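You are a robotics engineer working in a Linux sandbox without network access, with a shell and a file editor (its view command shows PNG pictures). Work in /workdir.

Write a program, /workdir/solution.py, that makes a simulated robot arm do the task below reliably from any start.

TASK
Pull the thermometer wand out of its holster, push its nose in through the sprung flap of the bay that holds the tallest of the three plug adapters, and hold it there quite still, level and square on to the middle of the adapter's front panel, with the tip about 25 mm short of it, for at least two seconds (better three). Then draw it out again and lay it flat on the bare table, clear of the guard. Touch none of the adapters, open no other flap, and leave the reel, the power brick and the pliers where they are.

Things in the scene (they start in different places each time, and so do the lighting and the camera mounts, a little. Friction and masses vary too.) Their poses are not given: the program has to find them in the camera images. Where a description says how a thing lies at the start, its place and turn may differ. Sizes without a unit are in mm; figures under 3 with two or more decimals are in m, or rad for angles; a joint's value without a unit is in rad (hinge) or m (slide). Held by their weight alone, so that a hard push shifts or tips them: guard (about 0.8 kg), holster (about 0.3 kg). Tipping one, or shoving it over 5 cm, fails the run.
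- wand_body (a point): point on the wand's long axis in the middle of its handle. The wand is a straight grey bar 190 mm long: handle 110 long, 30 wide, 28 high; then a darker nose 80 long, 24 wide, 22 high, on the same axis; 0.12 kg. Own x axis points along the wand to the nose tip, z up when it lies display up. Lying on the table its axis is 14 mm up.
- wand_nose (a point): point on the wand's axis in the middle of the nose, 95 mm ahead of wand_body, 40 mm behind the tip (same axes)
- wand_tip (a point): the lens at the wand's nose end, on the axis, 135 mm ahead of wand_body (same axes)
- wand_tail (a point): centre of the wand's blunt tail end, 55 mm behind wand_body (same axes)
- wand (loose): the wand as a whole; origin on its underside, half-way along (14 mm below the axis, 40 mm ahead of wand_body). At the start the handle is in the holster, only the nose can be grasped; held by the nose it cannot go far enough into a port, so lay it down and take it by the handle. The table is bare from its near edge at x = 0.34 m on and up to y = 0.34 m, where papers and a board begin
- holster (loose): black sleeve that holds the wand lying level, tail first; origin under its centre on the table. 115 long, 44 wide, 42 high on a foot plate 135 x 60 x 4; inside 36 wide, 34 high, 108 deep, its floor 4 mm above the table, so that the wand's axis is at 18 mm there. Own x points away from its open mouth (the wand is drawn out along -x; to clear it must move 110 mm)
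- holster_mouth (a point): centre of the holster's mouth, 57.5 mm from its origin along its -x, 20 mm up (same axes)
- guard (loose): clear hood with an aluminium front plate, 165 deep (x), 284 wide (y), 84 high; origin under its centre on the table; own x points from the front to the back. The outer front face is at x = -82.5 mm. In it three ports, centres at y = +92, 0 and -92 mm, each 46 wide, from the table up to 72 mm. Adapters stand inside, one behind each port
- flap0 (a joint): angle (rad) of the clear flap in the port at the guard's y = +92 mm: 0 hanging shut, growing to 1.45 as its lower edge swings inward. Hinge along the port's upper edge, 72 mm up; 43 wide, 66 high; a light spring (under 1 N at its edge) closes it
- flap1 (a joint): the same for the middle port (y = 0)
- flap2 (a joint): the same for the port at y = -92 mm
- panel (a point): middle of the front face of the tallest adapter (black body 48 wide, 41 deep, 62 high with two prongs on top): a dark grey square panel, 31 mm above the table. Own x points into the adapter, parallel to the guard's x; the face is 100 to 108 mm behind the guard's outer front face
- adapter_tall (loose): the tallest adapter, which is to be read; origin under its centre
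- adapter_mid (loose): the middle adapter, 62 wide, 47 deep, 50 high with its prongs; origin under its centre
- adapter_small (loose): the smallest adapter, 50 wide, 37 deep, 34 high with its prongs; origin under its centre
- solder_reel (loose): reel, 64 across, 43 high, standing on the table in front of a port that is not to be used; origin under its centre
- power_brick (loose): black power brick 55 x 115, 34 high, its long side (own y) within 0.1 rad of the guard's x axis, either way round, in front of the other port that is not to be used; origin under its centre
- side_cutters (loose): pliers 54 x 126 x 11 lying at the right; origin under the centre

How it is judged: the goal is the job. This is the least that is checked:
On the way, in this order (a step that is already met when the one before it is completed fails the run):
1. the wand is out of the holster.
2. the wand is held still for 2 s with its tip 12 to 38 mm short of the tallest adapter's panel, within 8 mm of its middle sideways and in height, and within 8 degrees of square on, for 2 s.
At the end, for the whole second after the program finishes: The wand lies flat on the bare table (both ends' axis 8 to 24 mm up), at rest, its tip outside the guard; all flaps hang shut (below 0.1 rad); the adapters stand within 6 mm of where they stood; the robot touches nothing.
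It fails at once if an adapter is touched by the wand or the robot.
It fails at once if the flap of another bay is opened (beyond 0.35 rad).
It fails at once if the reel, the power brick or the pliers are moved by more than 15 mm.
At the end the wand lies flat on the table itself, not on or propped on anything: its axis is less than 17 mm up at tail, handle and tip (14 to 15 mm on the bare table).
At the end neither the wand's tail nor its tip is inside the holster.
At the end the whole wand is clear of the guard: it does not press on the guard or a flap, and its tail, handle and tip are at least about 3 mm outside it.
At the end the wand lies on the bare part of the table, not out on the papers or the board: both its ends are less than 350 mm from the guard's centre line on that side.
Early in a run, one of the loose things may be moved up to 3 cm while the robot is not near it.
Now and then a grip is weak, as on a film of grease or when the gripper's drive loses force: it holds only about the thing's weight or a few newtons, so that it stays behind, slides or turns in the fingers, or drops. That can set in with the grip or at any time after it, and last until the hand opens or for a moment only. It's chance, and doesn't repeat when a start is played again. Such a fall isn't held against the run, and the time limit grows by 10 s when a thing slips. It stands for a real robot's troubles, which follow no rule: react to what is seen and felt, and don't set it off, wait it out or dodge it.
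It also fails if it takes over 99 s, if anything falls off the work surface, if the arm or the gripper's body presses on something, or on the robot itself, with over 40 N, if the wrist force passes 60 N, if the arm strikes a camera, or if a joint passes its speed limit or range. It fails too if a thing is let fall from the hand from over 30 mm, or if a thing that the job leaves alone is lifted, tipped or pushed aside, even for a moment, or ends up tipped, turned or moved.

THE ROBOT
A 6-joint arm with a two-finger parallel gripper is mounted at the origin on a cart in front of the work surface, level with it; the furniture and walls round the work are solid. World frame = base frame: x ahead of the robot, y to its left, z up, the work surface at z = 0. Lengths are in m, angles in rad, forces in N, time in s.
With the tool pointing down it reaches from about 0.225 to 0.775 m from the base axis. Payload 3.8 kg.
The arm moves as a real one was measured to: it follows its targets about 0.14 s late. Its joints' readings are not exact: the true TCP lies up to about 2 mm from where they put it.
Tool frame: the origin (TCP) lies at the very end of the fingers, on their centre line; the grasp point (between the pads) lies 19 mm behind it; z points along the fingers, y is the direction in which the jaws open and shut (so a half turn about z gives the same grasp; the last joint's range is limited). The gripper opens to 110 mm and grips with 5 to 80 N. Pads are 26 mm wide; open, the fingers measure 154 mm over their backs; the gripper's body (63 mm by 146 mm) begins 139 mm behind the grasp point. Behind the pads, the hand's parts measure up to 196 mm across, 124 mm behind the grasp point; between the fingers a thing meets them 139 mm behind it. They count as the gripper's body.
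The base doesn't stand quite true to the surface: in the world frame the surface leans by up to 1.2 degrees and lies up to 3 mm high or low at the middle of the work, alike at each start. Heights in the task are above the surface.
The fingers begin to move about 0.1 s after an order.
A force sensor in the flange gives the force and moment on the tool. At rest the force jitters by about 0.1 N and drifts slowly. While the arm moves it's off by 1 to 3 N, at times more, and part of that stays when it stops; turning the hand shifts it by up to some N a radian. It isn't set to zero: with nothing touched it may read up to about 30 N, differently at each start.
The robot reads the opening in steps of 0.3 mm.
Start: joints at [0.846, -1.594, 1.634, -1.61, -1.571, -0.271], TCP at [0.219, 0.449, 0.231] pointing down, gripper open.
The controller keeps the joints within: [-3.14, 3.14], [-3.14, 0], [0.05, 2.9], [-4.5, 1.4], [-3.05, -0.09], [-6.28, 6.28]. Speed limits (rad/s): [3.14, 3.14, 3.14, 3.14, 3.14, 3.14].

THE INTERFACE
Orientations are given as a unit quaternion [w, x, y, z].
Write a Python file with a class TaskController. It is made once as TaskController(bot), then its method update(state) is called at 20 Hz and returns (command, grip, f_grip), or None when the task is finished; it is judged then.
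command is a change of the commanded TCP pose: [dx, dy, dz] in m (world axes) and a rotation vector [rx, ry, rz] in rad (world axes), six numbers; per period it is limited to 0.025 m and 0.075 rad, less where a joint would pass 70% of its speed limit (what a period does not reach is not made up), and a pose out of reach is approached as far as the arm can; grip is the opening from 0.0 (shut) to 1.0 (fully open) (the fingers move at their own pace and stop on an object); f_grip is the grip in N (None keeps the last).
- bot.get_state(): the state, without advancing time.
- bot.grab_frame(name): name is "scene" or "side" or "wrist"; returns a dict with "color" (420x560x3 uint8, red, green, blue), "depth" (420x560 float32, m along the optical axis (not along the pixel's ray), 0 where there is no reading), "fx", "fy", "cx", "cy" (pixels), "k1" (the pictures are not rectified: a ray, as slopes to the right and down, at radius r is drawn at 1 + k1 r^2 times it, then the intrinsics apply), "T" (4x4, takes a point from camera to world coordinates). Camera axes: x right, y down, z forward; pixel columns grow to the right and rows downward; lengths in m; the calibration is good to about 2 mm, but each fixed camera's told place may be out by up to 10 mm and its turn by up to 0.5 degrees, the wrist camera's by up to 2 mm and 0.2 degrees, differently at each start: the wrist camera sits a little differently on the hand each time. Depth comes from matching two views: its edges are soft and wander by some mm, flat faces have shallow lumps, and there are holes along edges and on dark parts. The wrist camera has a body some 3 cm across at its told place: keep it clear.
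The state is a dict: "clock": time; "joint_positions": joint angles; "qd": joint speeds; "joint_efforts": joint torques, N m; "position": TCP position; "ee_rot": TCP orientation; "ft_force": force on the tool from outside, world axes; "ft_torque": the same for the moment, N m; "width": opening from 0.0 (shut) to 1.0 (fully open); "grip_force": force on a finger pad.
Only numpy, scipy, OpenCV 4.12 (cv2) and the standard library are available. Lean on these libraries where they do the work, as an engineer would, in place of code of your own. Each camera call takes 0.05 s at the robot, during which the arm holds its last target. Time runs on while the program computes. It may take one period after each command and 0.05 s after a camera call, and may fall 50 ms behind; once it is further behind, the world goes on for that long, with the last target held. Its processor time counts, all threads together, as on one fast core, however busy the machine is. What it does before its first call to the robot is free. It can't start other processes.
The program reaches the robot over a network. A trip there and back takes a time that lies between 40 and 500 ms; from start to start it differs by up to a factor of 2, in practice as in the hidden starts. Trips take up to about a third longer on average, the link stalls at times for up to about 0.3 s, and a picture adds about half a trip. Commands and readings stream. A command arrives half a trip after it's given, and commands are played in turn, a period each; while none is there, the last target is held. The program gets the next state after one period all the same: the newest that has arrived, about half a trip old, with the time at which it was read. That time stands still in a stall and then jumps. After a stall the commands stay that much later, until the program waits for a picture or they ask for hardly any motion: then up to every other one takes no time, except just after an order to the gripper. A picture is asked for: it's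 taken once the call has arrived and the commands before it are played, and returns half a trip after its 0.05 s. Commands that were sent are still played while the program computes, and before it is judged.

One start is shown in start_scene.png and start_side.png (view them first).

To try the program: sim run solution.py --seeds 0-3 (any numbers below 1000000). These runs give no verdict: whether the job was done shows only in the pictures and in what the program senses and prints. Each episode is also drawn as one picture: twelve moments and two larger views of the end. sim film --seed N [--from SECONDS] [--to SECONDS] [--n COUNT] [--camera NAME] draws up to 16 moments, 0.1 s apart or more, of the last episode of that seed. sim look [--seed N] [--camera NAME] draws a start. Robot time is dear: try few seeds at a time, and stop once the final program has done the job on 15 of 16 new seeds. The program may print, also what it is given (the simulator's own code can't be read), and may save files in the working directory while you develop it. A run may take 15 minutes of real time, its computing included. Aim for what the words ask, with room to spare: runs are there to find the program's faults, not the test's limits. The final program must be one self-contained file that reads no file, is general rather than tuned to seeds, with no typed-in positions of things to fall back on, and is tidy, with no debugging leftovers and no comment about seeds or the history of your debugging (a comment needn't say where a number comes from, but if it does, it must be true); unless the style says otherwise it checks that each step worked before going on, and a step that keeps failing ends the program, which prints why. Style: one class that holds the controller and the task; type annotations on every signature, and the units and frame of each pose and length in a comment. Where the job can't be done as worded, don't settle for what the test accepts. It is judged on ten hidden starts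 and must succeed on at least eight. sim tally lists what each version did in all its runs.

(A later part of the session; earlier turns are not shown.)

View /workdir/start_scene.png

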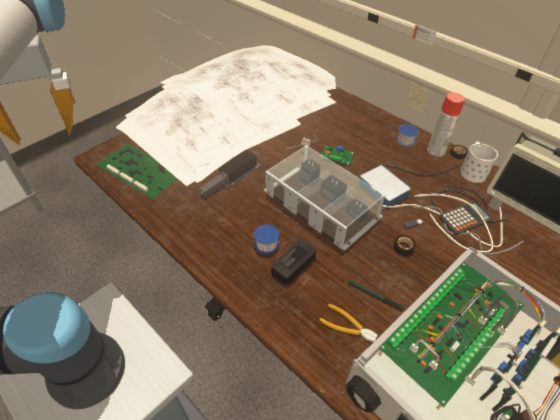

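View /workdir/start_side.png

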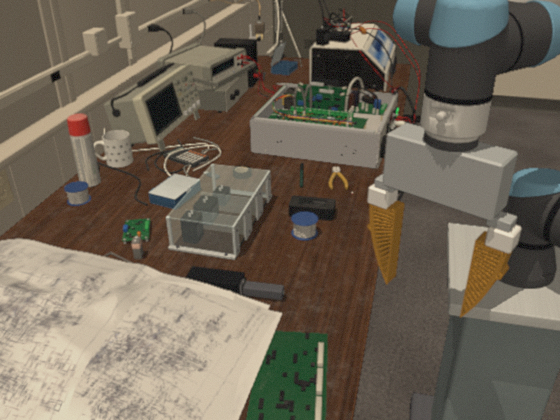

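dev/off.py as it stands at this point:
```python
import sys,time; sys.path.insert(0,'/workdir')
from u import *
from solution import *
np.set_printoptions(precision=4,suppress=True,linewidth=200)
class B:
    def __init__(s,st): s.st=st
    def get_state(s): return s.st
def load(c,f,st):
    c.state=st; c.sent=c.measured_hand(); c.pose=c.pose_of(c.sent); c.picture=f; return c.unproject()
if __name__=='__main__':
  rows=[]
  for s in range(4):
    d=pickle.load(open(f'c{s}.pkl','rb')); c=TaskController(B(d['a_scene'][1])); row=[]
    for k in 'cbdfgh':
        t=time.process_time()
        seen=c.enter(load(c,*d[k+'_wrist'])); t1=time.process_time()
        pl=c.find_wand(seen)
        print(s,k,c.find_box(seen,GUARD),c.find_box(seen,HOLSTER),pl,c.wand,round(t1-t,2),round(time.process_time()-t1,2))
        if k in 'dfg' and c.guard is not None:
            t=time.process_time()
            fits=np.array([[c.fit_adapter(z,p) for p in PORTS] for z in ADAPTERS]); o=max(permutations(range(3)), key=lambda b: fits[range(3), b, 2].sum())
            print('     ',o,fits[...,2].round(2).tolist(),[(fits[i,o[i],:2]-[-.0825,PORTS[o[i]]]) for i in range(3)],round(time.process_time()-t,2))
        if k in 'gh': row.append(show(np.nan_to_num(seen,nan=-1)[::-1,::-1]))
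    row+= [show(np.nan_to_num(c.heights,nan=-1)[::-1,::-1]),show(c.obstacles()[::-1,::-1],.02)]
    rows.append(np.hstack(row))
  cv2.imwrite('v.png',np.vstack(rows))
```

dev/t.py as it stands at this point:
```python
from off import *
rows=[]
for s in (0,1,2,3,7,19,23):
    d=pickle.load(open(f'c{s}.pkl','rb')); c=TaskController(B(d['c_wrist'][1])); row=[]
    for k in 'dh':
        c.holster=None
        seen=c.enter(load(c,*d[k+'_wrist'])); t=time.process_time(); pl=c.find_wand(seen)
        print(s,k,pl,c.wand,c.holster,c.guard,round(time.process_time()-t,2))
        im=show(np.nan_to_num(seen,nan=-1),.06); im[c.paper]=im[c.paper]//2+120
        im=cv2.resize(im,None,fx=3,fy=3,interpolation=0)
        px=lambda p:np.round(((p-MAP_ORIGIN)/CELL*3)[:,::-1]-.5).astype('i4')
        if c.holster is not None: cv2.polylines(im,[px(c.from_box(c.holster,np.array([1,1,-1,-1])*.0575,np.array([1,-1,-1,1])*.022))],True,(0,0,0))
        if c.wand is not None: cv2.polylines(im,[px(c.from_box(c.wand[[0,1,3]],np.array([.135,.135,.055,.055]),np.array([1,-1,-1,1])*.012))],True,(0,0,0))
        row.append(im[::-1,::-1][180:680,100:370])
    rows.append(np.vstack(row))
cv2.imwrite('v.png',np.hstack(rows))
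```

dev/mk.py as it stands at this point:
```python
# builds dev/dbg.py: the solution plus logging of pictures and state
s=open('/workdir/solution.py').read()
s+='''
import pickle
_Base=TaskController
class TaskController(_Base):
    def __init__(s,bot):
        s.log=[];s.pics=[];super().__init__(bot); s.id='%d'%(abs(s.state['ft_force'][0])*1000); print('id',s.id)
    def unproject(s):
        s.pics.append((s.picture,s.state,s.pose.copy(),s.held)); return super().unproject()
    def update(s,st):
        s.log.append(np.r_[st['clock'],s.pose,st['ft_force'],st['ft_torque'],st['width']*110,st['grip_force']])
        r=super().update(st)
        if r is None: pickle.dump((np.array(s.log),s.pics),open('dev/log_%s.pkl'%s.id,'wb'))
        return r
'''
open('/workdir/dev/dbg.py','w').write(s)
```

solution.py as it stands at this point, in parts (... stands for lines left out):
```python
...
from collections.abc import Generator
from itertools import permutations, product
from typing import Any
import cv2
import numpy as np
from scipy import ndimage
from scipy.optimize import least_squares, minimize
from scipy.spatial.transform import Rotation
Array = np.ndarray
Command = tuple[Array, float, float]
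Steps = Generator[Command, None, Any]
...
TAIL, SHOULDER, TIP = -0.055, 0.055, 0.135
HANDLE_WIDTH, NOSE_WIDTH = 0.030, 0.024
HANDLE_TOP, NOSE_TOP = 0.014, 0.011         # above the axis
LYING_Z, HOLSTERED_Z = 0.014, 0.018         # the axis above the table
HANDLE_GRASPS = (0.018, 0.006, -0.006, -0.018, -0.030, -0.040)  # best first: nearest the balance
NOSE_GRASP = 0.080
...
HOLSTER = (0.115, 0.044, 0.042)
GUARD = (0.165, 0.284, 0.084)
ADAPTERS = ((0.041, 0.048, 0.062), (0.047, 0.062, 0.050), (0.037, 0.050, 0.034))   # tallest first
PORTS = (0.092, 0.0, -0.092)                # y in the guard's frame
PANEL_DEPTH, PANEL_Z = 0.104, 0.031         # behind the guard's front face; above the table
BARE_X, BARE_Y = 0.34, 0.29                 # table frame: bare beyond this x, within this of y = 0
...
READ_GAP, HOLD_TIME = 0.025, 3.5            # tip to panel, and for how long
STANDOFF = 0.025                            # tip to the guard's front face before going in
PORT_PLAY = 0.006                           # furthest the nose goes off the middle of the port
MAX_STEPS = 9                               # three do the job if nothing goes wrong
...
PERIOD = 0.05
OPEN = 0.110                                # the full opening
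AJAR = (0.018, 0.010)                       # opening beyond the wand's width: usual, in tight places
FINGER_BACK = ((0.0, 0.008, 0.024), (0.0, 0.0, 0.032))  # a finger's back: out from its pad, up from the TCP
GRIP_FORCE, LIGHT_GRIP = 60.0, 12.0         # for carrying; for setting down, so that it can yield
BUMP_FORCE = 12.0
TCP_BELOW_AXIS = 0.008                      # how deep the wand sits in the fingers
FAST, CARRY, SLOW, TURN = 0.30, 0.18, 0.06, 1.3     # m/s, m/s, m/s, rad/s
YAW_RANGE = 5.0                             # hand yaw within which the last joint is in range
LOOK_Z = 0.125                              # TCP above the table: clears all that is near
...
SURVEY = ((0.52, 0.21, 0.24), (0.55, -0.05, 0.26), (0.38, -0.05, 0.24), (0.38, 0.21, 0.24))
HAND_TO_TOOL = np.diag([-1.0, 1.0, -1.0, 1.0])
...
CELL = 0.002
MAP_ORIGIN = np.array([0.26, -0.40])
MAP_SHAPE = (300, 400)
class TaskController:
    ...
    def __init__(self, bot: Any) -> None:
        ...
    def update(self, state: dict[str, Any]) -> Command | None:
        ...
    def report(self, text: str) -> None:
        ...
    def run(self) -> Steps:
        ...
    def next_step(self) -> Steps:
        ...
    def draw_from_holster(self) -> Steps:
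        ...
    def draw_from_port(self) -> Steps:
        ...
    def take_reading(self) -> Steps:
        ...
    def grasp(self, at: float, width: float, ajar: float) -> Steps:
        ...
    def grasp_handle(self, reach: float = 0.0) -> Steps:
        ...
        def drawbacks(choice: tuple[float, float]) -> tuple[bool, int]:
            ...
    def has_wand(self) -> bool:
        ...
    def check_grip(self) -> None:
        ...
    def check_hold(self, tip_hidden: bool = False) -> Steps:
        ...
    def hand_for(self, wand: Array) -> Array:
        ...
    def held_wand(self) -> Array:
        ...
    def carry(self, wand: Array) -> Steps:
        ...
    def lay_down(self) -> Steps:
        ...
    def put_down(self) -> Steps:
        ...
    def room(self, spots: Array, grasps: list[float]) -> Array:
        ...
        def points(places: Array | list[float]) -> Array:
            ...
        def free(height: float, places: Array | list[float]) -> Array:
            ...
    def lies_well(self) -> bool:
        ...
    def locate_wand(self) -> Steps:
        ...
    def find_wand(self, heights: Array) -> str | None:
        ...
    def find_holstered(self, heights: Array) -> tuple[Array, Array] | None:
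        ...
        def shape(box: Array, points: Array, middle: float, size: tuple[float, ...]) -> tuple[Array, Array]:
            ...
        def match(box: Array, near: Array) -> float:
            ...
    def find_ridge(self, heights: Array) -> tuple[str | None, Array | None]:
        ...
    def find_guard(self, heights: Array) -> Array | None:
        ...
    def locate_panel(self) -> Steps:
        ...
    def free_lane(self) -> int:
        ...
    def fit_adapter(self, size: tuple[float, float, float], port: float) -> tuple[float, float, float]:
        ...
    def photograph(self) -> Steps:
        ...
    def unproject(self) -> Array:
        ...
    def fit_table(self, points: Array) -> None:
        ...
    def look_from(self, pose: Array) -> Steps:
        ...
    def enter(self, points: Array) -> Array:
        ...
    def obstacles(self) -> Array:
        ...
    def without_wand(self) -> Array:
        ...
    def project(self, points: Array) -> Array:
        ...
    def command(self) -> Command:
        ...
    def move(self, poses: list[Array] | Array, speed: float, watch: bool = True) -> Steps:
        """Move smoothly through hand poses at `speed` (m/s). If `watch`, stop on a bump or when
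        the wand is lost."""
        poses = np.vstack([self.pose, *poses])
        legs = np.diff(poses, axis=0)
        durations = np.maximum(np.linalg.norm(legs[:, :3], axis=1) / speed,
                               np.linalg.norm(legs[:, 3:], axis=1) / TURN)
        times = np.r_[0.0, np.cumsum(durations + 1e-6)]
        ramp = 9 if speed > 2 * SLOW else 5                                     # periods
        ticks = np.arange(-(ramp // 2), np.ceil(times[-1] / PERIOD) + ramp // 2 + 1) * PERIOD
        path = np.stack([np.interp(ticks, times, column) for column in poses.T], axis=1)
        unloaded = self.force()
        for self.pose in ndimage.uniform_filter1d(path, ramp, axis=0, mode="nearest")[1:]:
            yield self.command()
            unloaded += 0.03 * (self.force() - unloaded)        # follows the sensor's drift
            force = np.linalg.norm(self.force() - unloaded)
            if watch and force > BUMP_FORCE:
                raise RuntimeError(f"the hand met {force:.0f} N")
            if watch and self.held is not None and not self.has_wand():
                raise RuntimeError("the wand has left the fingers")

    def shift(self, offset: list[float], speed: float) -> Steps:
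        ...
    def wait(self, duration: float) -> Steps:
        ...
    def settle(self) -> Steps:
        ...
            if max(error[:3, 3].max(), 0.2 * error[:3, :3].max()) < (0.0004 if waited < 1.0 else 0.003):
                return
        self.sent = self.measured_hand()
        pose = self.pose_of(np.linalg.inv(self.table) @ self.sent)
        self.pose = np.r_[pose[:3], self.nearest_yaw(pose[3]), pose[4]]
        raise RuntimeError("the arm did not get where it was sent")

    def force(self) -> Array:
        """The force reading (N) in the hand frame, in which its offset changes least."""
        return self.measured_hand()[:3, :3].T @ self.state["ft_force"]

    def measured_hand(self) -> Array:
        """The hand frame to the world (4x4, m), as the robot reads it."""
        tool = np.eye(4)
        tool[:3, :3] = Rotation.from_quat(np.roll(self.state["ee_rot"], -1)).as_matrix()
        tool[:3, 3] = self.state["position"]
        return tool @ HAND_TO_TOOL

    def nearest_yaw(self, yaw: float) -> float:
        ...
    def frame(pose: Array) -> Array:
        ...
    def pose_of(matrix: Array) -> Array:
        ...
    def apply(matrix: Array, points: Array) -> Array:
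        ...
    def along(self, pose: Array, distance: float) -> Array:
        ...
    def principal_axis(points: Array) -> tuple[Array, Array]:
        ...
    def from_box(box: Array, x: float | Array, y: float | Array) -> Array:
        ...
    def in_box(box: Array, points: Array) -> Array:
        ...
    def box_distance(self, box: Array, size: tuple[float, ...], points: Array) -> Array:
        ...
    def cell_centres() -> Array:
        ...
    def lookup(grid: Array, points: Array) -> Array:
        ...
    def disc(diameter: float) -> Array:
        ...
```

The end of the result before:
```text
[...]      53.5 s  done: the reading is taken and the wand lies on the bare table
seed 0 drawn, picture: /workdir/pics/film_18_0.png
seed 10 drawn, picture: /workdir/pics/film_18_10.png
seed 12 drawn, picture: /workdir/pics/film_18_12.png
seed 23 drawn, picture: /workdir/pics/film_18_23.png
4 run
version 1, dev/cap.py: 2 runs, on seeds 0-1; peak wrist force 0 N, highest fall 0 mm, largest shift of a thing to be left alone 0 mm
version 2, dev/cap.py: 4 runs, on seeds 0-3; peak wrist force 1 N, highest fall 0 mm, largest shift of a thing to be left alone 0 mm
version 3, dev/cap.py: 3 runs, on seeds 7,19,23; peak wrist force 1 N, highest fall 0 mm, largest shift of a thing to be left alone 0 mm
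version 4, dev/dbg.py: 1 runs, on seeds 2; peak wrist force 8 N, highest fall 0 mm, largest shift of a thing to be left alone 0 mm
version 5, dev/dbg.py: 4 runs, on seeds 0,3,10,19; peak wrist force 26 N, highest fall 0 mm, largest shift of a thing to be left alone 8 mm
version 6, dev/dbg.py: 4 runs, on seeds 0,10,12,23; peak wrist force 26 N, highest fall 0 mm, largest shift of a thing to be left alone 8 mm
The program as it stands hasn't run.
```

```bash
cd /workdir/dev; python3 - <<'E'
from off import *
for id,a,b in (('2567',28.3,30.6),('9656',27.8,31.5),('3311',26.2,28.8)):
  log,_=pickle.load(open(f'log_{id}.pkl','rb')); print(id, log[0,6:9])
  for r in log[(log[:,0]>a)&(log[:,0]<b)][::3]:
    Rm=R.from_euler('Z',r[4]).as_matrix(); print(r[0].round(1),r[1:5].round(3),r[6:9].round(1),(Rm.T@r[6:9]).round(1))
E
```

View /workdir/pics/film_18_23.png

```text
2567 [ 2.5674 12.4808  7.2725]
28.4 [ 0.49   0.199  0.054 -3.046] [5.9 9.2 5.9] [-6.8 -8.6  5.9]
28.7 [ 0.487  0.194  0.054 -3.002] [6.1 9.6 5.7] [-7.4 -8.7  5.7]
28.8 [ 0.479  0.183  0.054 -2.894] [7.  9.7 6. ] [-9.1 -7.7  6. ]
29.0 [ 0.466  0.164  0.054 -2.721] [ 6.5 10.2  6.2] [-10.1  -6.6   6.2]
29.1 [ 0.451  0.143  0.054 -2.526] [7.4 9.3 5.6] [-11.4  -3.3   5.6]
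29.3 [ 0.437  0.122  0.054 -2.331] [ 6.8 10.7  5.9] [-12.4  -2.5   5.9]
29.4 [ 0.422  0.101  0.054 -2.136] [ 7.9 10.6  6.7] [-13.2   1.    6.7]
29.6 [ 0.408  0.08   0.054 -1.941] [ 7.7 11.5  6.1] [-13.5   3.    6.1]
29.7 [ 0.395  0.059  0.054 -1.746] [ 7.2 11.1  4.9] [-12.2   5.2   4.9]
29.9 [ 0.39   0.041  0.054 -1.551] [ 7.3 12.4  5.8] [-12.3   7.5   5.8]
30.0 [ 0.394  0.026  0.054 -1.356] [ 6.5 12.2  7.3] [-10.5   8.9   7.3]
30.2 [ 0.398  0.022  0.053 -1.291] [ 7.2 12.7  5.3] [-10.2  10.4   5.3]
30.3 [ 0.398  0.022  0.048 -1.291] [ 8.1 13.   6.7] [-10.3  11.4   6.7]
30.5 [ 0.398  0.022  0.042 -1.291] [ 7.3 13.2  6.6] [-10.7  10.7   6.6]
9656 [-9.6568  5.8875 -1.0305]
28.0 [ 0.447  0.232  0.064 -3.051] [-21.9   9.1  -2.6] [ 21.  -11.   -2.6]
28.2 [ 0.446  0.223  0.064 -3.013] [-21.6   9.8  -2.9] [ 20.2 -12.5  -2.9]
28.3 [ 0.445  0.205  0.064 -2.935] [-21.6  10.3  -3.2] [ 19.  -14.5  -3.2]
28.5 [ 0.443  0.179  0.064 -2.824] [-22.2   9.5  -2.7] [ 18.1 -15.9  -2.7]
28.6 [ 0.441  0.152  0.064 -2.708] [-23.    7.7  -2.2] [ 17.6 -16.7  -2.2]
28.8 [ 0.439  0.125  0.064 -2.592] [-22.7   8.1  -2.2] [ 15.1 -18.7  -2.2]
28.9 [ 0.436  0.098  0.064 -2.476] [-23.    6.6  -2.1] [ 14.  -19.4  -2.1]
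29.1 [ 0.434  0.071  0.064 -2.36 ] [-22.9   7.   -2.7] [ 11.4 -21.1  -2.7]
29.2 [ 0.432  0.044  0.064 -2.245] [-23.7   5.5  -1.8] [ 10.5 -22.   -1.8]
29.4 [ 0.43   0.017  0.064 -2.129] [-24.3   4.5  -2.4] [  9.  -23.   -2.4]
29.5 [ 0.428 -0.01   0.064 -2.013] [-23.5   3.3  -3. ] [  7.  -22.6  -3. ]
29.7 [ 0.426 -0.037  0.064 -1.897] [-22.9   3.4  -2.3] [  4.1 -22.8  -2.3]
29.8 [ 0.424 -0.064  0.064 -1.781] [-23.7   3.   -3.7] [  2.  -23.8  -3.7]
30.0 [ 0.424 -0.064  0.061 -1.781] [-23.5  -0.3  -2.2] [  5.2 -22.9  -2.2]
30.1 [ 0.424 -0.064  0.055 -1.781] [-23.    0.4  -1.7] [  4.4 -22.6  -1.7]
30.3 [ 0.424 -0.064  0.049 -1.781] [-22.4   1.3  -2.1] [  3.4 -22.1  -2.1]
30.4 [ 0.424 -0.064  0.043 -1.781] [-23.2   0.9  -1.4] [  4.  -22.8  -1.4]
30.6 [ 0.424 -0.064  0.036 -1.781] [-22.9   1.1  -1.5] [  3.7 -22.6  -1.5]
30.7 [ 0.424 -0.064  0.03  -1.781] [-22.8   0.4  -0.8] [  4.4 -22.3  -0.8]
30.9 [ 0.424 -0.064  0.024 -1.781] [-23.7  -0.4   1.2] [  5.3 -23.1   1.2]
31.0 [ 0.424 -0.064  0.018 -1.781] [-23.2  -1.1   1.6] [  5.9 -22.4   1.6]
31.2 [ 0.424 -0.064  0.015 -1.781] [-29.7   2.8  24.8] [  3.4 -29.6  24.8]
31.3 [ 0.424 -0.064  0.015 -1.781] [-23.    0.8  -1.3] [  4.  -22.7  -1.3]
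31.5 [ 0.424 -0.064  0.015 -1.781] [-23.    0.8  -0.7] [  4.  -22.6  -0.7]
3311 [ 3.3113  9.2823 -2.3912]
26.2 [ 0.39   0.181  0.02  -2.999] [ 6.2  8.3 -4.3] [-7.3 -7.3 -4.3]
26.4 [ 0.39   0.181  0.023 -2.992] [ 5.4  8.6 -3.9] [-6.6 -7.7 -3.9]
26.5 [ 0.389  0.181  0.023 -2.927] [ 5.9  8.7 -3.9] [-7.6 -7.2 -3.9]
26.7 [ 0.389  0.182  0.023 -2.797] [ 6.   8.7 -3.4] [-8.6 -6.1 -3.4]
26.8 [ 0.387  0.183  0.023 -2.609] [ 6.3  8.6 -4.3] [-9.8 -4.2 -4.3]
27.0 [ 0.386  0.184  0.023 -2.414] [ 6.6  8.8 -4.2] [-10.8  -2.2  -4.2]
27.1 [ 0.385  0.186  0.023 -2.219] [ 6.7  9.7 -4.2] [-11.8  -0.5  -4.2]
27.3 [ 0.383  0.187  0.023 -2.024] [ 7.   9.2 -3.6] [-11.4   2.3  -3.6]
27.4 [ 0.382  0.188  0.023 -1.829] [ 6.7 10.2 -3.6] [-11.6   3.9  -3.6]
27.6 [ 0.383  0.187  0.023 -1.634] [ 6.2 10.  -4.1] [-10.4   5.6  -4.1]
27.7 [ 0.388  0.18   0.023 -1.439] [ 5.3 11.  -4.3] [-10.3   6.7  -4.3]
27.9 [ 0.397  0.168  0.023 -1.244] [ 4.7 11.2 -4.2] [-9.1  8.1 -4.2]
28.0 [ 0.407  0.154  0.023 -1.049] [ 5.2 11.8 -4.1] [-7.6 10.4 -4.1]
28.2 [ 0.418  0.14   0.023 -0.854] [ 5.2 12.3 -3.8] [-5.9 12.  -3.8]
28.3 [ 0.426  0.13   0.023 -0.724] [ 5.  11.3 -3.3] [-3.8 11.7 -3.3]
28.5 [ 0.426  0.13   0.019 -0.724] [ 5.3 11.  -3.2] [-3.3 11.7 -3.2]
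28.6 [ 0.426  0.13   0.013 -0.724] [ 5.1 12.3 -3.5] [-4.3 12.6 -3.5]
28.8 [ 0.426  0.13   0.008 -0.724] [ 4.8 11.9 -3.2] [-4.2 12.1 -3.2]
```

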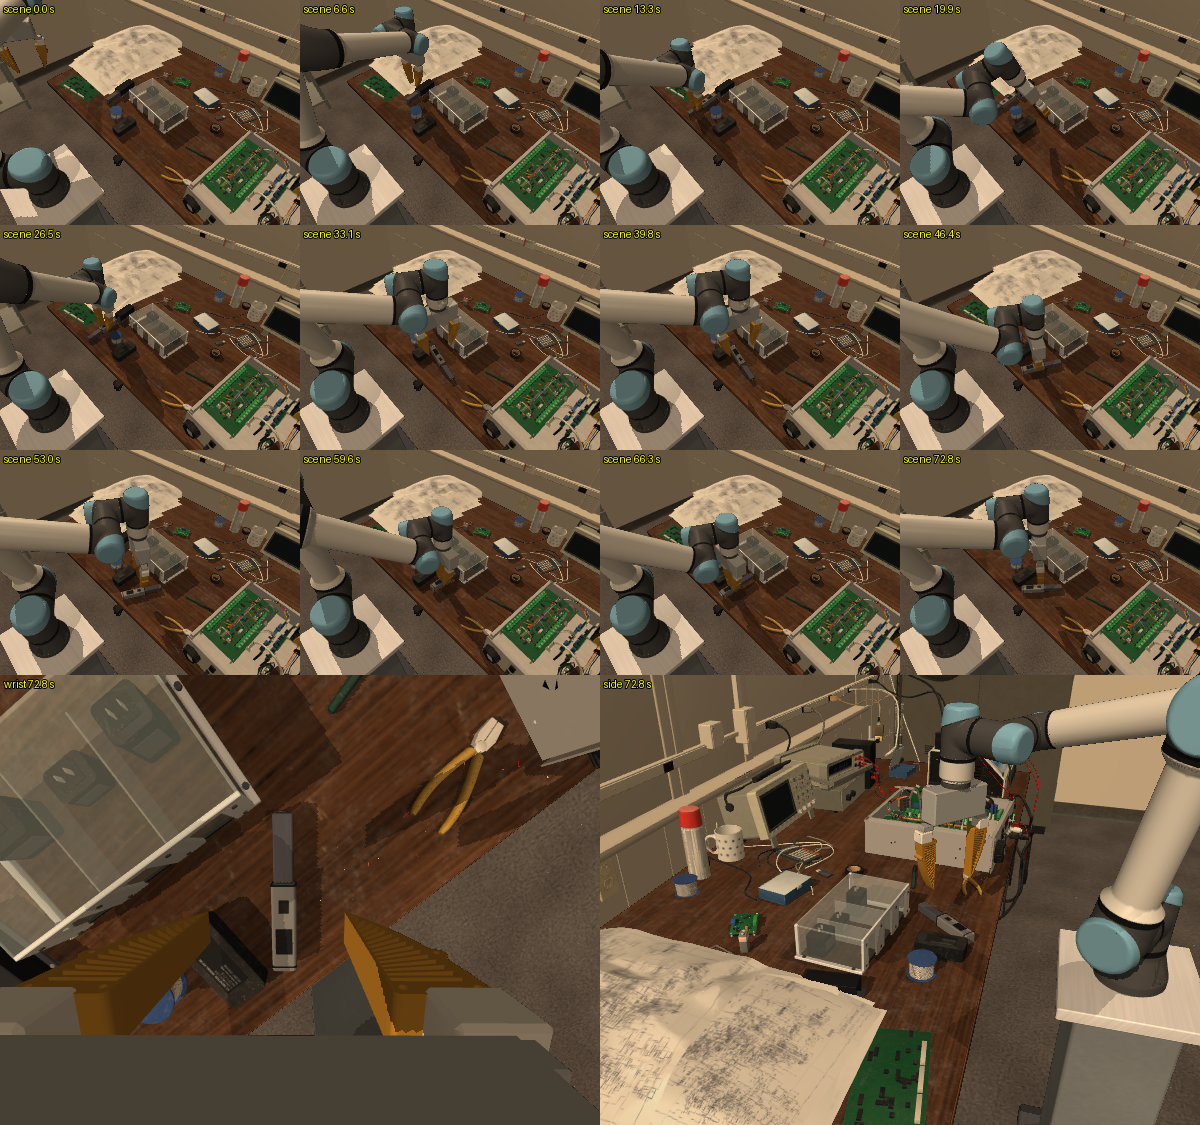

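```bash
cd /workdir; python3 - <<'E'
s=open('solution.py').read()
def rep(a,b):
    global s
    assert s.count(a)==1,(s.count(a),a)
    s=s.replace(a,b)
i=s.index("    def force(self)"); j=s.index("    def measured_hand")
s=s[:i]+'''    def force(self) -> Array:
        """The force reading (N, world axes); only its quick changes mean anything."""
        return np.array(self.state["ft_force"])

'''+s[j:]
rep("unloaded += 0.03 *","unloaded += 0.12 *")
open('solution.py','w').write(s)
E
cat > dev/mkf.py <<'E'
exec(open('/workdir/dev/mk.py').read())
base=open('/workdir/dev/dbg.py').read()
F={'holster':("s.held is not None and s.held[0]<-.06 and s.pose[2]<.02 and np.linalg.norm(s.pose[:2]-s.holster[:2])>.14",0.45),
'flight':("s.held is not None and s.held[0]>-.06 and s.pose[2]>.04 and s.pose[1]<.07",0.4),
'port':("s.reading_done",1.7),
'slide':("s.reading_done",0.7)}
for k,(c,T) in F.items():
    open(f'/workdir/dev/f_{k}.py','w').write(base+f'''
_B2=TaskController
class TaskController(_B2):
    t0=None
    def update(s,st):
        r=super().update(st)
        if s.t0 is None and ({c}): s.t0=st['clock']; s.report('INJECT')
        if r is not None and s.t0 is not None and st['clock']<s.t0+{T} and r[1]<.1: return r[0],.036/.11,r[2]
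        return r
''')
E
python3 dev/mkf.py; (sim run dev/f_holster.py --seeds 7; sim run dev/f_flight.py --seeds 8; sim run dev/f_port.py --seeds 6; sim run dev/f_slide.py --seeds 9) | grep -v "DBG guard"; sim tally | tail -5
```

```text
seed 7: ran (75.97 s, 2.44 s of it while the program computed)
  peaks (forces smoothed over 0.04 s; joint_speed as a share of its limit): {'wrist_N': 1.54, 'joint_speed': 0.4}
  printed:
    id 2036
      5.3 s  DBG wand holster [0.595, 0.254, 0.018, 3.042, 0.0]
      9.5 s  INJECT
     10.7 s  DBG hold [-118.5    2.6    1.4    0.    11.4] moved [38.5  2.6  8.1] F 60.0 w 17.8
     10.7 s  step failed: the wand has slipped 38 mm in the hand
     14.3 s  DBG wand holster [0.511, 0.263, 0.012, 3.034, 0.0]
     19.0 s  DBG hold [-75.4   0.5  12.4   0.   38.5] moved [4.6 0.5 6.5] F 60.0 w 20.3
     19.0 s  step failed: the wand has slipped 7 mm in the hand
     21.9 s  DBG wand None [0.456, 0.268, 0.014, 3.039, 0.005]
     22.9 s  DBG wand None [0.456, 0.269, 0.014, 3.043, 0.006]
     23.7 s  DBG wand None [0.455, 0.268, 0.014, 3.034, 0.006]
     23.7 s  step failed: the wand is not to be found
     30.2 s  DBG wand None [0.455, 0.269, 0.014, 3.042, 0.006]
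     31.4 s  DBG wand None [0.455, 0.268, 0.014, 3.037, 0.005]
     32.1 s  DBG wand None [0.455, 0.269, 0.014, 3.044, 0.006]
     32.1 s  step failed: the wand is not to be found
     38.6 s  DBG wand None [0.455, 0.269, 0.014, 3.039, 0.007]
     39.9 s  DBG wand None [0.455, 0.269, 0.014, 3.041, 0.004]
     40.6 s  DBG wand None [0.455, 0.268, 0.014, 3.037, 0.006]
     40.6 s  step failed: the wand is not to be found
     47.3 s  DBG wand None [0.456, 0.269, 0.014, 3.042, 0.007]
     48.3 s  DBG wand None [0.455, 0.268, 0.014, 3.037, 0.005]
     49.0 s  DBG wand None [0.456, 0.269, 0.014, 3.042, 0.006]
     49.0 s  step failed: the wand is not to be found
     55.5 s  DBG wand None [0.456, 0.268, 0.014, 3.038, 0.007]
     56.5 s  DBG wand None [0.455, 0.269, 0.014, 3.042, 0.006]
     57.3 s  DBG wand None [0.455, 0.268, 0.014, 3.031, 0.006]
     57.3 s  step failed: the wand is not to be found
     63.8 s  DBG wand None [0.455, 0.269, 0.014, 3.041, 0.006]
     64.9 s  DBG wand None [0.455, 0.268, 0.014, 3.032, 0.007]
     65.7 s  DBG wand None [0.455, 0.268, 0.014, 3.039, 0.006]
     65.7 s  step failed: the wand is not to be found
     72.3 s  DBG wand None [0.456, 0.268, 0.014, 3.037, 0.007]
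     73.5 s  DBG wand None [0.455, 0.269, 0.014, 3.041, 0.006]
     74.4 s  DBG wand None [0.455, 0.268, 0.014, 3.033, 0.006]
     74.4 s  step failed: the wand is not to be found
     74.4 s  giving up: the job is not done after 9 steps
seed 7 drawn, picture: /workdir/pics/film_19_7.png
1 run
seed 8: stopped at 109.01 s: out of time (109.01 s, 5.14 s of it while the program computed)
  peaks (forces smoothed over 0.04 s; joint_speed as a share of its limit): {'wrist_N': 1.23, 'joint_speed': 0.4}
  printed:
    id 233
      5.5 s  DBG wand holster [0.49, 0.243, 0.018, 3.039, 0.0]
     10.8 s  DBG hold [-78.9   0.4   4.2   0.  -27.9] moved [1.1 0.4 5.4] F 10.5 w 22.8
     10.8 s  the wand is out of the holster
     10.8 s  step failed: the grip has weakened to 11 N
     13.9 s  DBG wand None [0.381, 0.254, 0.014, 3.037, -0.002]
     14.9 s  DBG wand None [0.381, 0.254, 0.014, 3.033, -0.002]
     15.6 s  DBG wand None [0.38, 0.254, 0.014, 3.032, -0.001]
     15.6 s  step failed: the wand is not to be found
     26.6 s  DBG wand None None
     26.6 s  step failed: the wand is not to be found
     32.4 s  DBG wand None None
     40.1 s  DBG wand None [0.38, 0.254, 0.015, 3.033, 0.0]
     40.9 s  DBG wand None [0.38, 0.254, 0.014, 3.033, -0.002]
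     40.9 s  step failed: the wand is not to be found
     48.3 s  DBG wand None None
     56.1 s  DBG wand None [0.38, 0.254, 0.014, 3.034, -0.002]
     56.9 s  DBG wand None [0.38, 0.254, 0.015, 3.031, -0.0]
     56.9 s  step failed: the wand is not to be found
     64.2 s  DBG wand None None
     72.0 s  DBG wand None [0.381, 0.254, 0.015, 3.035, -0.001]
     72.8 s  DBG wand None [0.38, 0.254, 0.014, 3.033, -0.002]
     72.8 s  step failed: the wand is not to be found
     83.9 s  DBG wand None None
     83.9 s  step failed: the wand is not to be found
     90.7 s  DBG wand None None
     99.4 s  DBG wand None [0.38, 0.254, 0.014, 3.036, -0.002]
    100.4 s  DBG wand None [0.38, 0.254, 0.014, 3.034, -0.002]
    100.4 s  step failed: the wand is not to be found
seed 8 drawn, picture: /workdir/pics/film_20_8.png
1 run
seed 6: ran (54.66 s, 0.69 s of it while the program computed)
  peaks (forces smoothed over 0.04 s; joint_speed as a share of its limit): {'wrist_N': 1.87, 'joint_speed': 0.56}
  printed:
    id 3563
      5.5 s  DBG wand holster [0.568, 0.153, 0.018, 3.159, 0.0]
     10.7 s  DBG hold [-76.8  -0.3   8.9   0.    3.3] moved [3.2 0.3 1.1] F 60.0 w 21.4
     10.7 s  the wand is out of the holster
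     14.8 s  DBG wand table [0.442, 0.151, 0.014, -3.122, 0.002]
     21.3 s  the tallest adapter is in bay 1, -2 mm off its middle and 108 mm behind the front
     24.7 s  DBG wand table [0.441, 0.151, 0.014, -3.12, 0.001]
     24.7 s  DBG grasp 0.018 0.018 (np.False_, np.int64(0))
     28.6 s  DBG hold [-15.6  -0.6   8.4   0.    2. ] moved [2.4 0.6 0.5] F 60.0 w 27.5
     32.7 s  DBG hold [-15.4  -0.6   8.6   0.    2.5] moved [0.2 0.1 0.2] F 60.0 w 27.5
     35.4 s  DBG hold [-17.9  -0.6   8.5   0.   -2.4] moved [2.5 0.  0.6] F 60.0 w 27.5
     35.4 s  holding the wand at the panel
     39.1 s  DBG hold [-18.3  -0.6   8.4   0.   -2.5] moved [0.4 0.  0. ] F 60.0 w 27.5
     39.1 s  the reading is taken
     39.1 s  INJECT
     41.0 s  step failed: the wand has left the fingers
     43.2 s  DBG wand port [0.502, -0.058, 0.016, -0.025, 0.025]
     43.2 s  DBG grasp 0.018 0.018 (np.False_, np.int64(0))
     49.1 s  DBG hold [-14.1  -1.    8.5   0.    4.5] moved [3.9 1.  0.7] F 60.0 w 27.5
     53.2 s  DBG wand table [0.402, -0.056, 0.014, -0.031, 0.002]
     53.2 s  done: the reading is taken and the wand lies on the bare table
seed 6 drawn, picture: /workdir/pics/film_21_6.png
1 run
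seed 9: ran (53.43 s, 0.65 s of it while the program computed)
  peaks (forces smoothed over 0.04 s; joint_speed as a share of its limit): {'wrist_N': 22.82, 'joint_speed': 0.56}
  printed:
    id 3677
      5.5 s  DBG wand holster [0.517, 0.186, 0.018, 3.174, 0.0]
     11.1 s  DBG hold [-77.4  -1.5   7.9   0.    0.6] moved [2.6 1.5 0.2] F 59.9 w 21.4
     11.1 s  the wand is out of the holster
     15.6 s  DBG wand table [0.406, 0.223, 0.014, -2.92, 0.002]
     21.7 s  the tallest adapter is in bay 0, 2 mm off its middle and 107 mm behind the front
     25.0 s  DBG wand table [0.404, 0.222, 0.014, -2.921, 0.001]
     25.0 s  DBG grasp 0.018 0.018 (np.False_, np.int64(0))
     31.6 s  DBG hold [-17.8  -0.7   7.8   0.    2.7] moved [0.2 0.7 0.5] F 60.0 w 27.5
     34.4 s  DBG hold [-18.1  -0.7   7.8   0.   -2.1] moved [0.3 0.  0.6] F 60.0 w 27.5
     34.4 s  holding the wand at the panel
     38.1 s  DBG hold [-18.2  -0.7   7.8   0.   -3.4] moved [0.1 0.  0.2] F 60.0 w 27.5
     38.1 s  the reading is taken
     38.1 s  INJECT
     40.6 s  step failed: the wand is not to be seen in the fingers
     41.1 s  letting go early: the hand met 15 N
     43.4 s  DBG wand port [0.456, 0.023, 0.014, 0.066, 0.002]
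     43.4 s  DBG grasp 0.018 0.018 (np.False_, np.int64(0))
     47.8 s  DBG hold [-18.7  -0.8   7.8   0.    4.2] moved [0.7 0.8 0.7] F 53.1 w 26.4
     51.8 s  DBG wand table [0.43, 0.02, 0.014, 0.068, 0.002]
     51.8 s  done: the reading is taken and the wand lies on the bare table
seed 9 drawn, picture: /workdir/pics/film_22_9.png
1 run
version 7, dev/f_holster.py: 1 runs, on seeds 7; peak wrist force 2 N, highest fall 0 mm, largest shift of a thing to be left alone 0 mm
version 8, dev/f_flight.py: 1 runs, on seeds 8; peak wrist force 1 N, highest fall 0 mm, largest shift of a thing to be left alone 0 mm
version 9, dev/f_port.py: 1 runs, on seeds 6; peak wrist force 2 N, highest fall 5 mm, largest shift of a thing to be left alone 0 mm
version 10, dev/f_slide.py: 1 runs, on seeds 9; peak wrist force 23 N, highest fall 5 mm, largest shift of a thing to be left alone 0 mm
The program as it stands hasn't run.
```

```bash
cd /workdir/dev; cat > t.py <<'E'
from off import *
log,pics=pickle.load(open('log_2036.pkl','rb')); c=TaskController(B(pics[0][1])); ims=[]
for f,st,pose,held in pics[:6]:
    pts=load(c,f,st)
    if held is None:
        seen=c.enter(pts); print(st['clock'],c.find_wand(seen),c.wand,c.holster)
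        im=show(np.nan_to_num(seen,nan=-1),.06); im[c.paper]=im[c.paper]//2+120
        ims.append(np.vstack([f['color'][:350,:,::-1],cv2.resize(im[10:220,250:390],None,fx=4,fy=4,interpolation=0)]))
cv2.imwrite('v.png',np.hstack(ims[1:]))
E
python3 t.py
```

View /workdir/dev/v.png

View /workdir/pics/film_20_8.png

```text
1.9667 holster [0.5945 0.2556 0.0177 3.0552 0.    ] [ 0.6     0.2551 -0.0864]
5.325 holster [0.5948 0.2539 0.018  3.0418 0.    ] [ 0.6012  0.2533 -0.0998]
14.275 holster [0.5115 0.2627 0.0122 3.0343 0.    ] [ 0.6005  0.2531 -0.1073]
21.925 None [0.4559 0.2684 0.0143 3.0389 0.005 ] [ 0.6005  0.2531 -0.1073]
```

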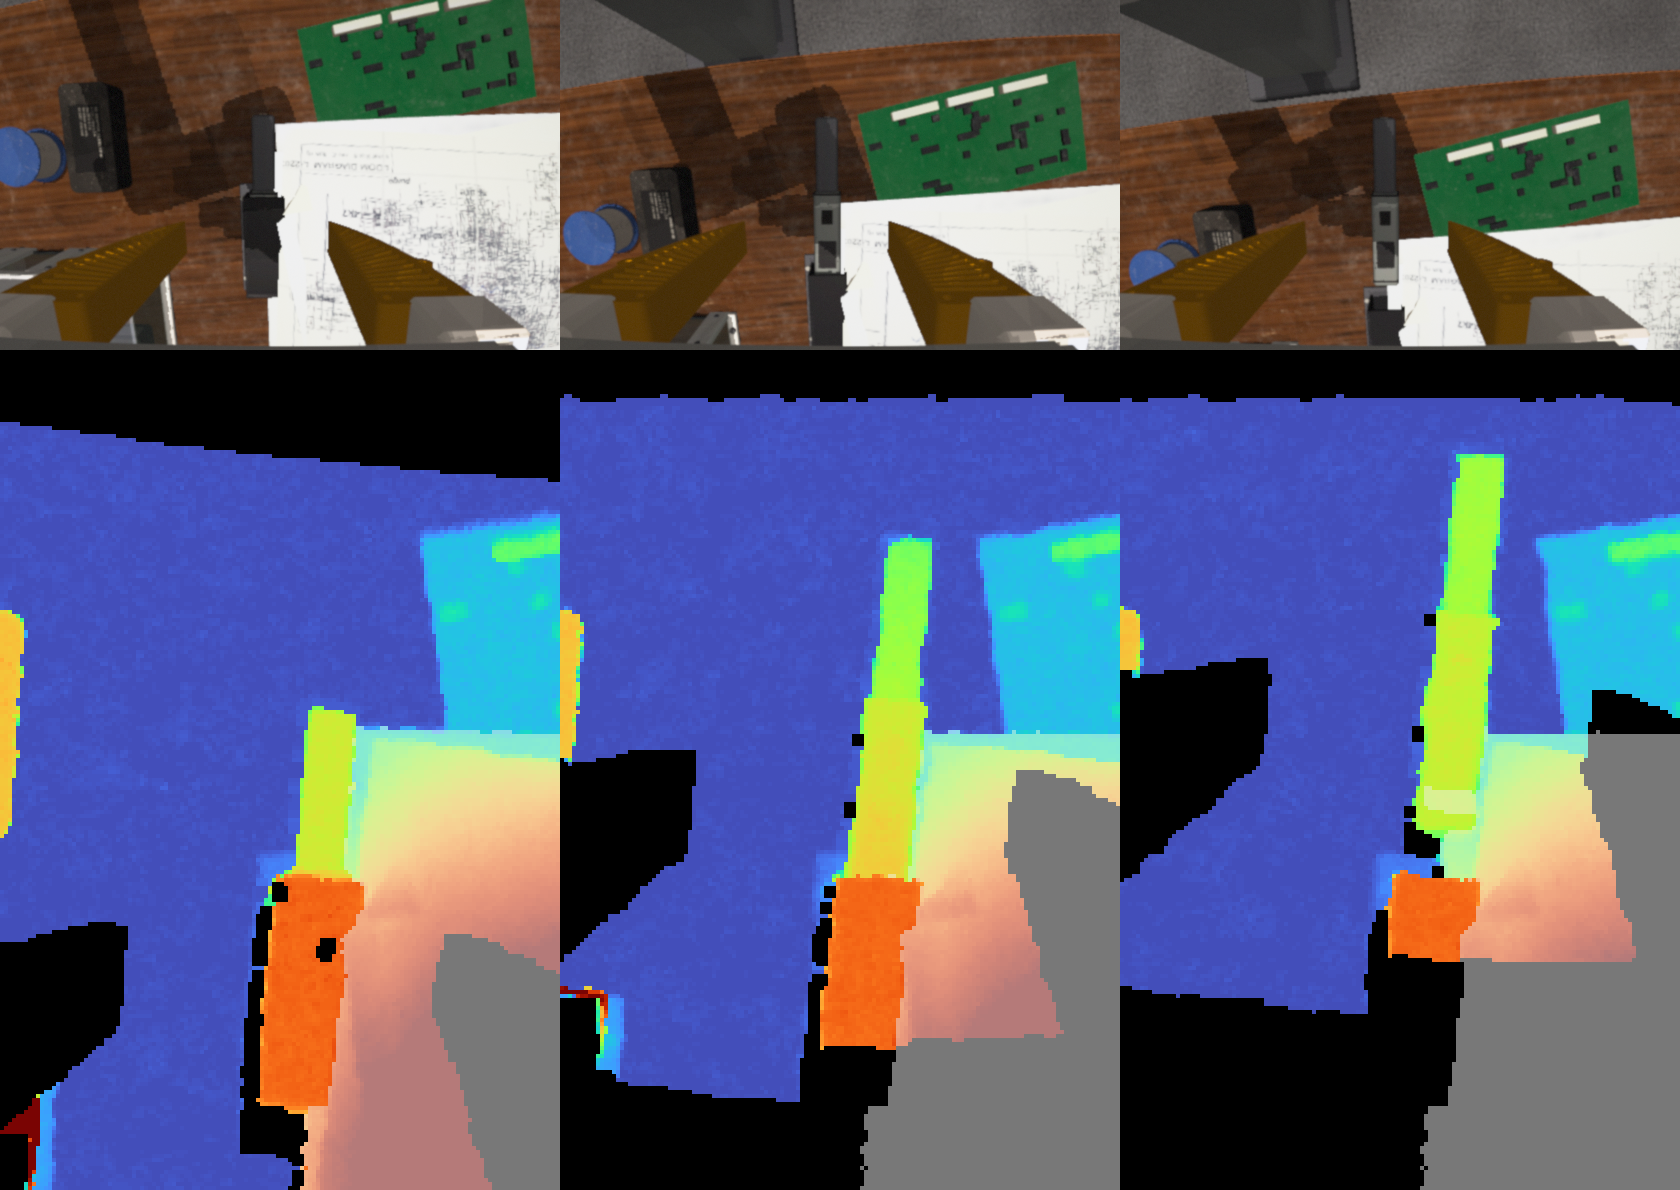

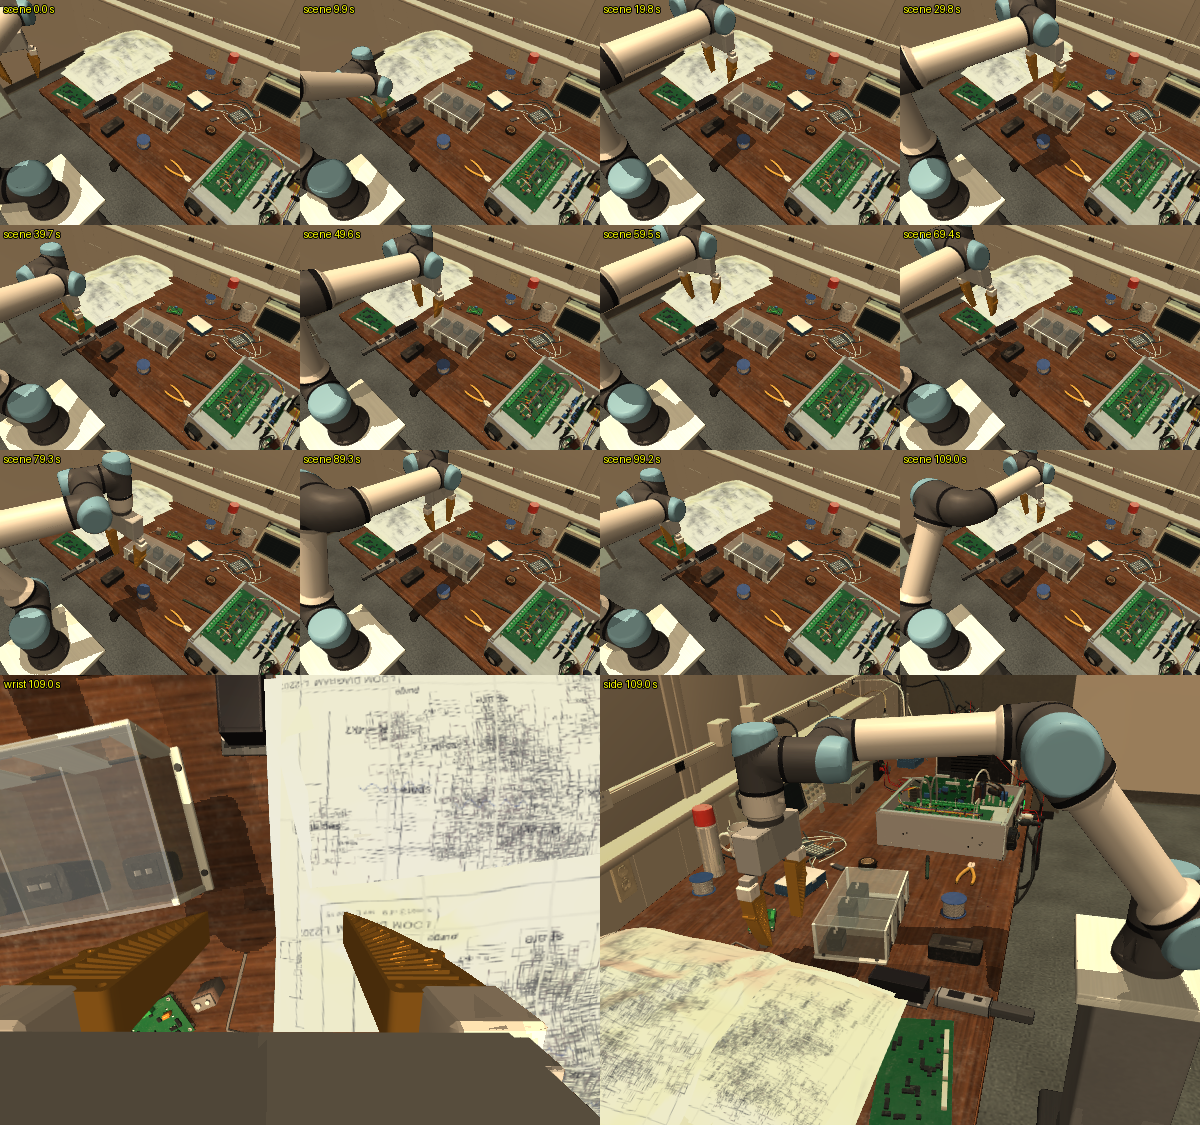

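```bash
cd /workdir/dev; python3 - <<'E'
from off import *
import glob
for fn in glob.glob('log_*.pkl'):
  log,pics=pickle.load(open(fn,'rb')); c=TaskController(B(pics[0][1])); out=[]
  for f,st,pose,held in pics[:9]:
    if held is not None: continue
    p=load(c,f,st); g=cv2.cvtColor(f['color'],cv2.COLOR_RGB2GRAY)
    h=c.apply(np.linalg.inv(c.frame(pose)),p)
    pm=(p[...,1]>.285)&(p[...,1]<.36)&(p[...,0]>.49)&(p[...,0]<.7)&(p[...,2]<.08)
    wm=(abs(h[...,1])<.01)&(h[...,0]>-.085)&(h[...,0]<.015)&(abs(p[...,2]-.028)<.003)&(p[...,1]<.27)
    if pm.sum()>300: out.append((np.percentile(g[pm],[5,25,50]).astype(int).tolist(), int(np.percentile(g[wm],95)) if wm.sum()>800 else None))
  print(fn,out)
E
```

```text
log_3677.pkl [([213, 229, 233], None), ([219, 230, 235], None), ([242, 248, 251], 226), ([209, 226, 231], None), ([248, 253, 253], None), ([198, 226, 231], None), ([241, 248, 251], 227)]
log_9656.pkl [([208, 226, 231], None), ([203, 224, 231], None), ([219, 234, 236], 163), ([206, 225, 230], None), ([219, 233, 236], 163)]
log_3311.pkl [([215, 232, 237], None), ([226, 237, 238], None), ([253, 255, 255], 215), ([216, 229, 232], None), ([199, 227, 232], None), ([253, 255, 255], 217), ([214, 233, 234], 158), ([215, 228, 232], None)]
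log_3890.pkl [([200, 221, 226], None), ([193, 215, 220], None), ([221, 235, 236], 140), ([216, 228, 231], None), ([216, 229, 234], None), ([221, 235, 236], 141)]
log_294.pkl [([208, 226, 231], None), ([217, 232, 236], None), ([210, 227, 233], None), ([244, 249, 252], None), ([65, 70, 73], None)]
log_3436.pkl [([215, 232, 236], None), ([214, 234, 238], None), ([233, 244, 246], 172), ([211, 229, 233], None), ([252, 254, 254], None), ([233, 244, 246], 173)]
log_2567.pkl [([215, 231, 235], None), ([220, 235, 237], None), ([234, 239, 240], 156), ([209, 227, 232], None), ([244, 253, 254], None), ([232, 239, 240], 149)]
log_2036.pkl [([216, 232, 237], None), ([212, 233, 239], None), ([224, 237, 238], None), ([220, 236, 238], 152), ([218, 235, 238], 151), ([218, 235, 238], 151), ([215, 232, 237], None)]
log_3196.pkl [([208, 230, 235], None), ([203, 231, 237], None), ([222, 237, 238], 135), ([207, 227, 232], None), ([254, 255, 255], None), ([221, 237, 238], 135)]
log_3563.pkl [([192, 217, 222], None), ([218, 234, 238], None), ([207, 227, 233], None), ([226, 244, 247], None), ([66, 70, 75], None)]
```

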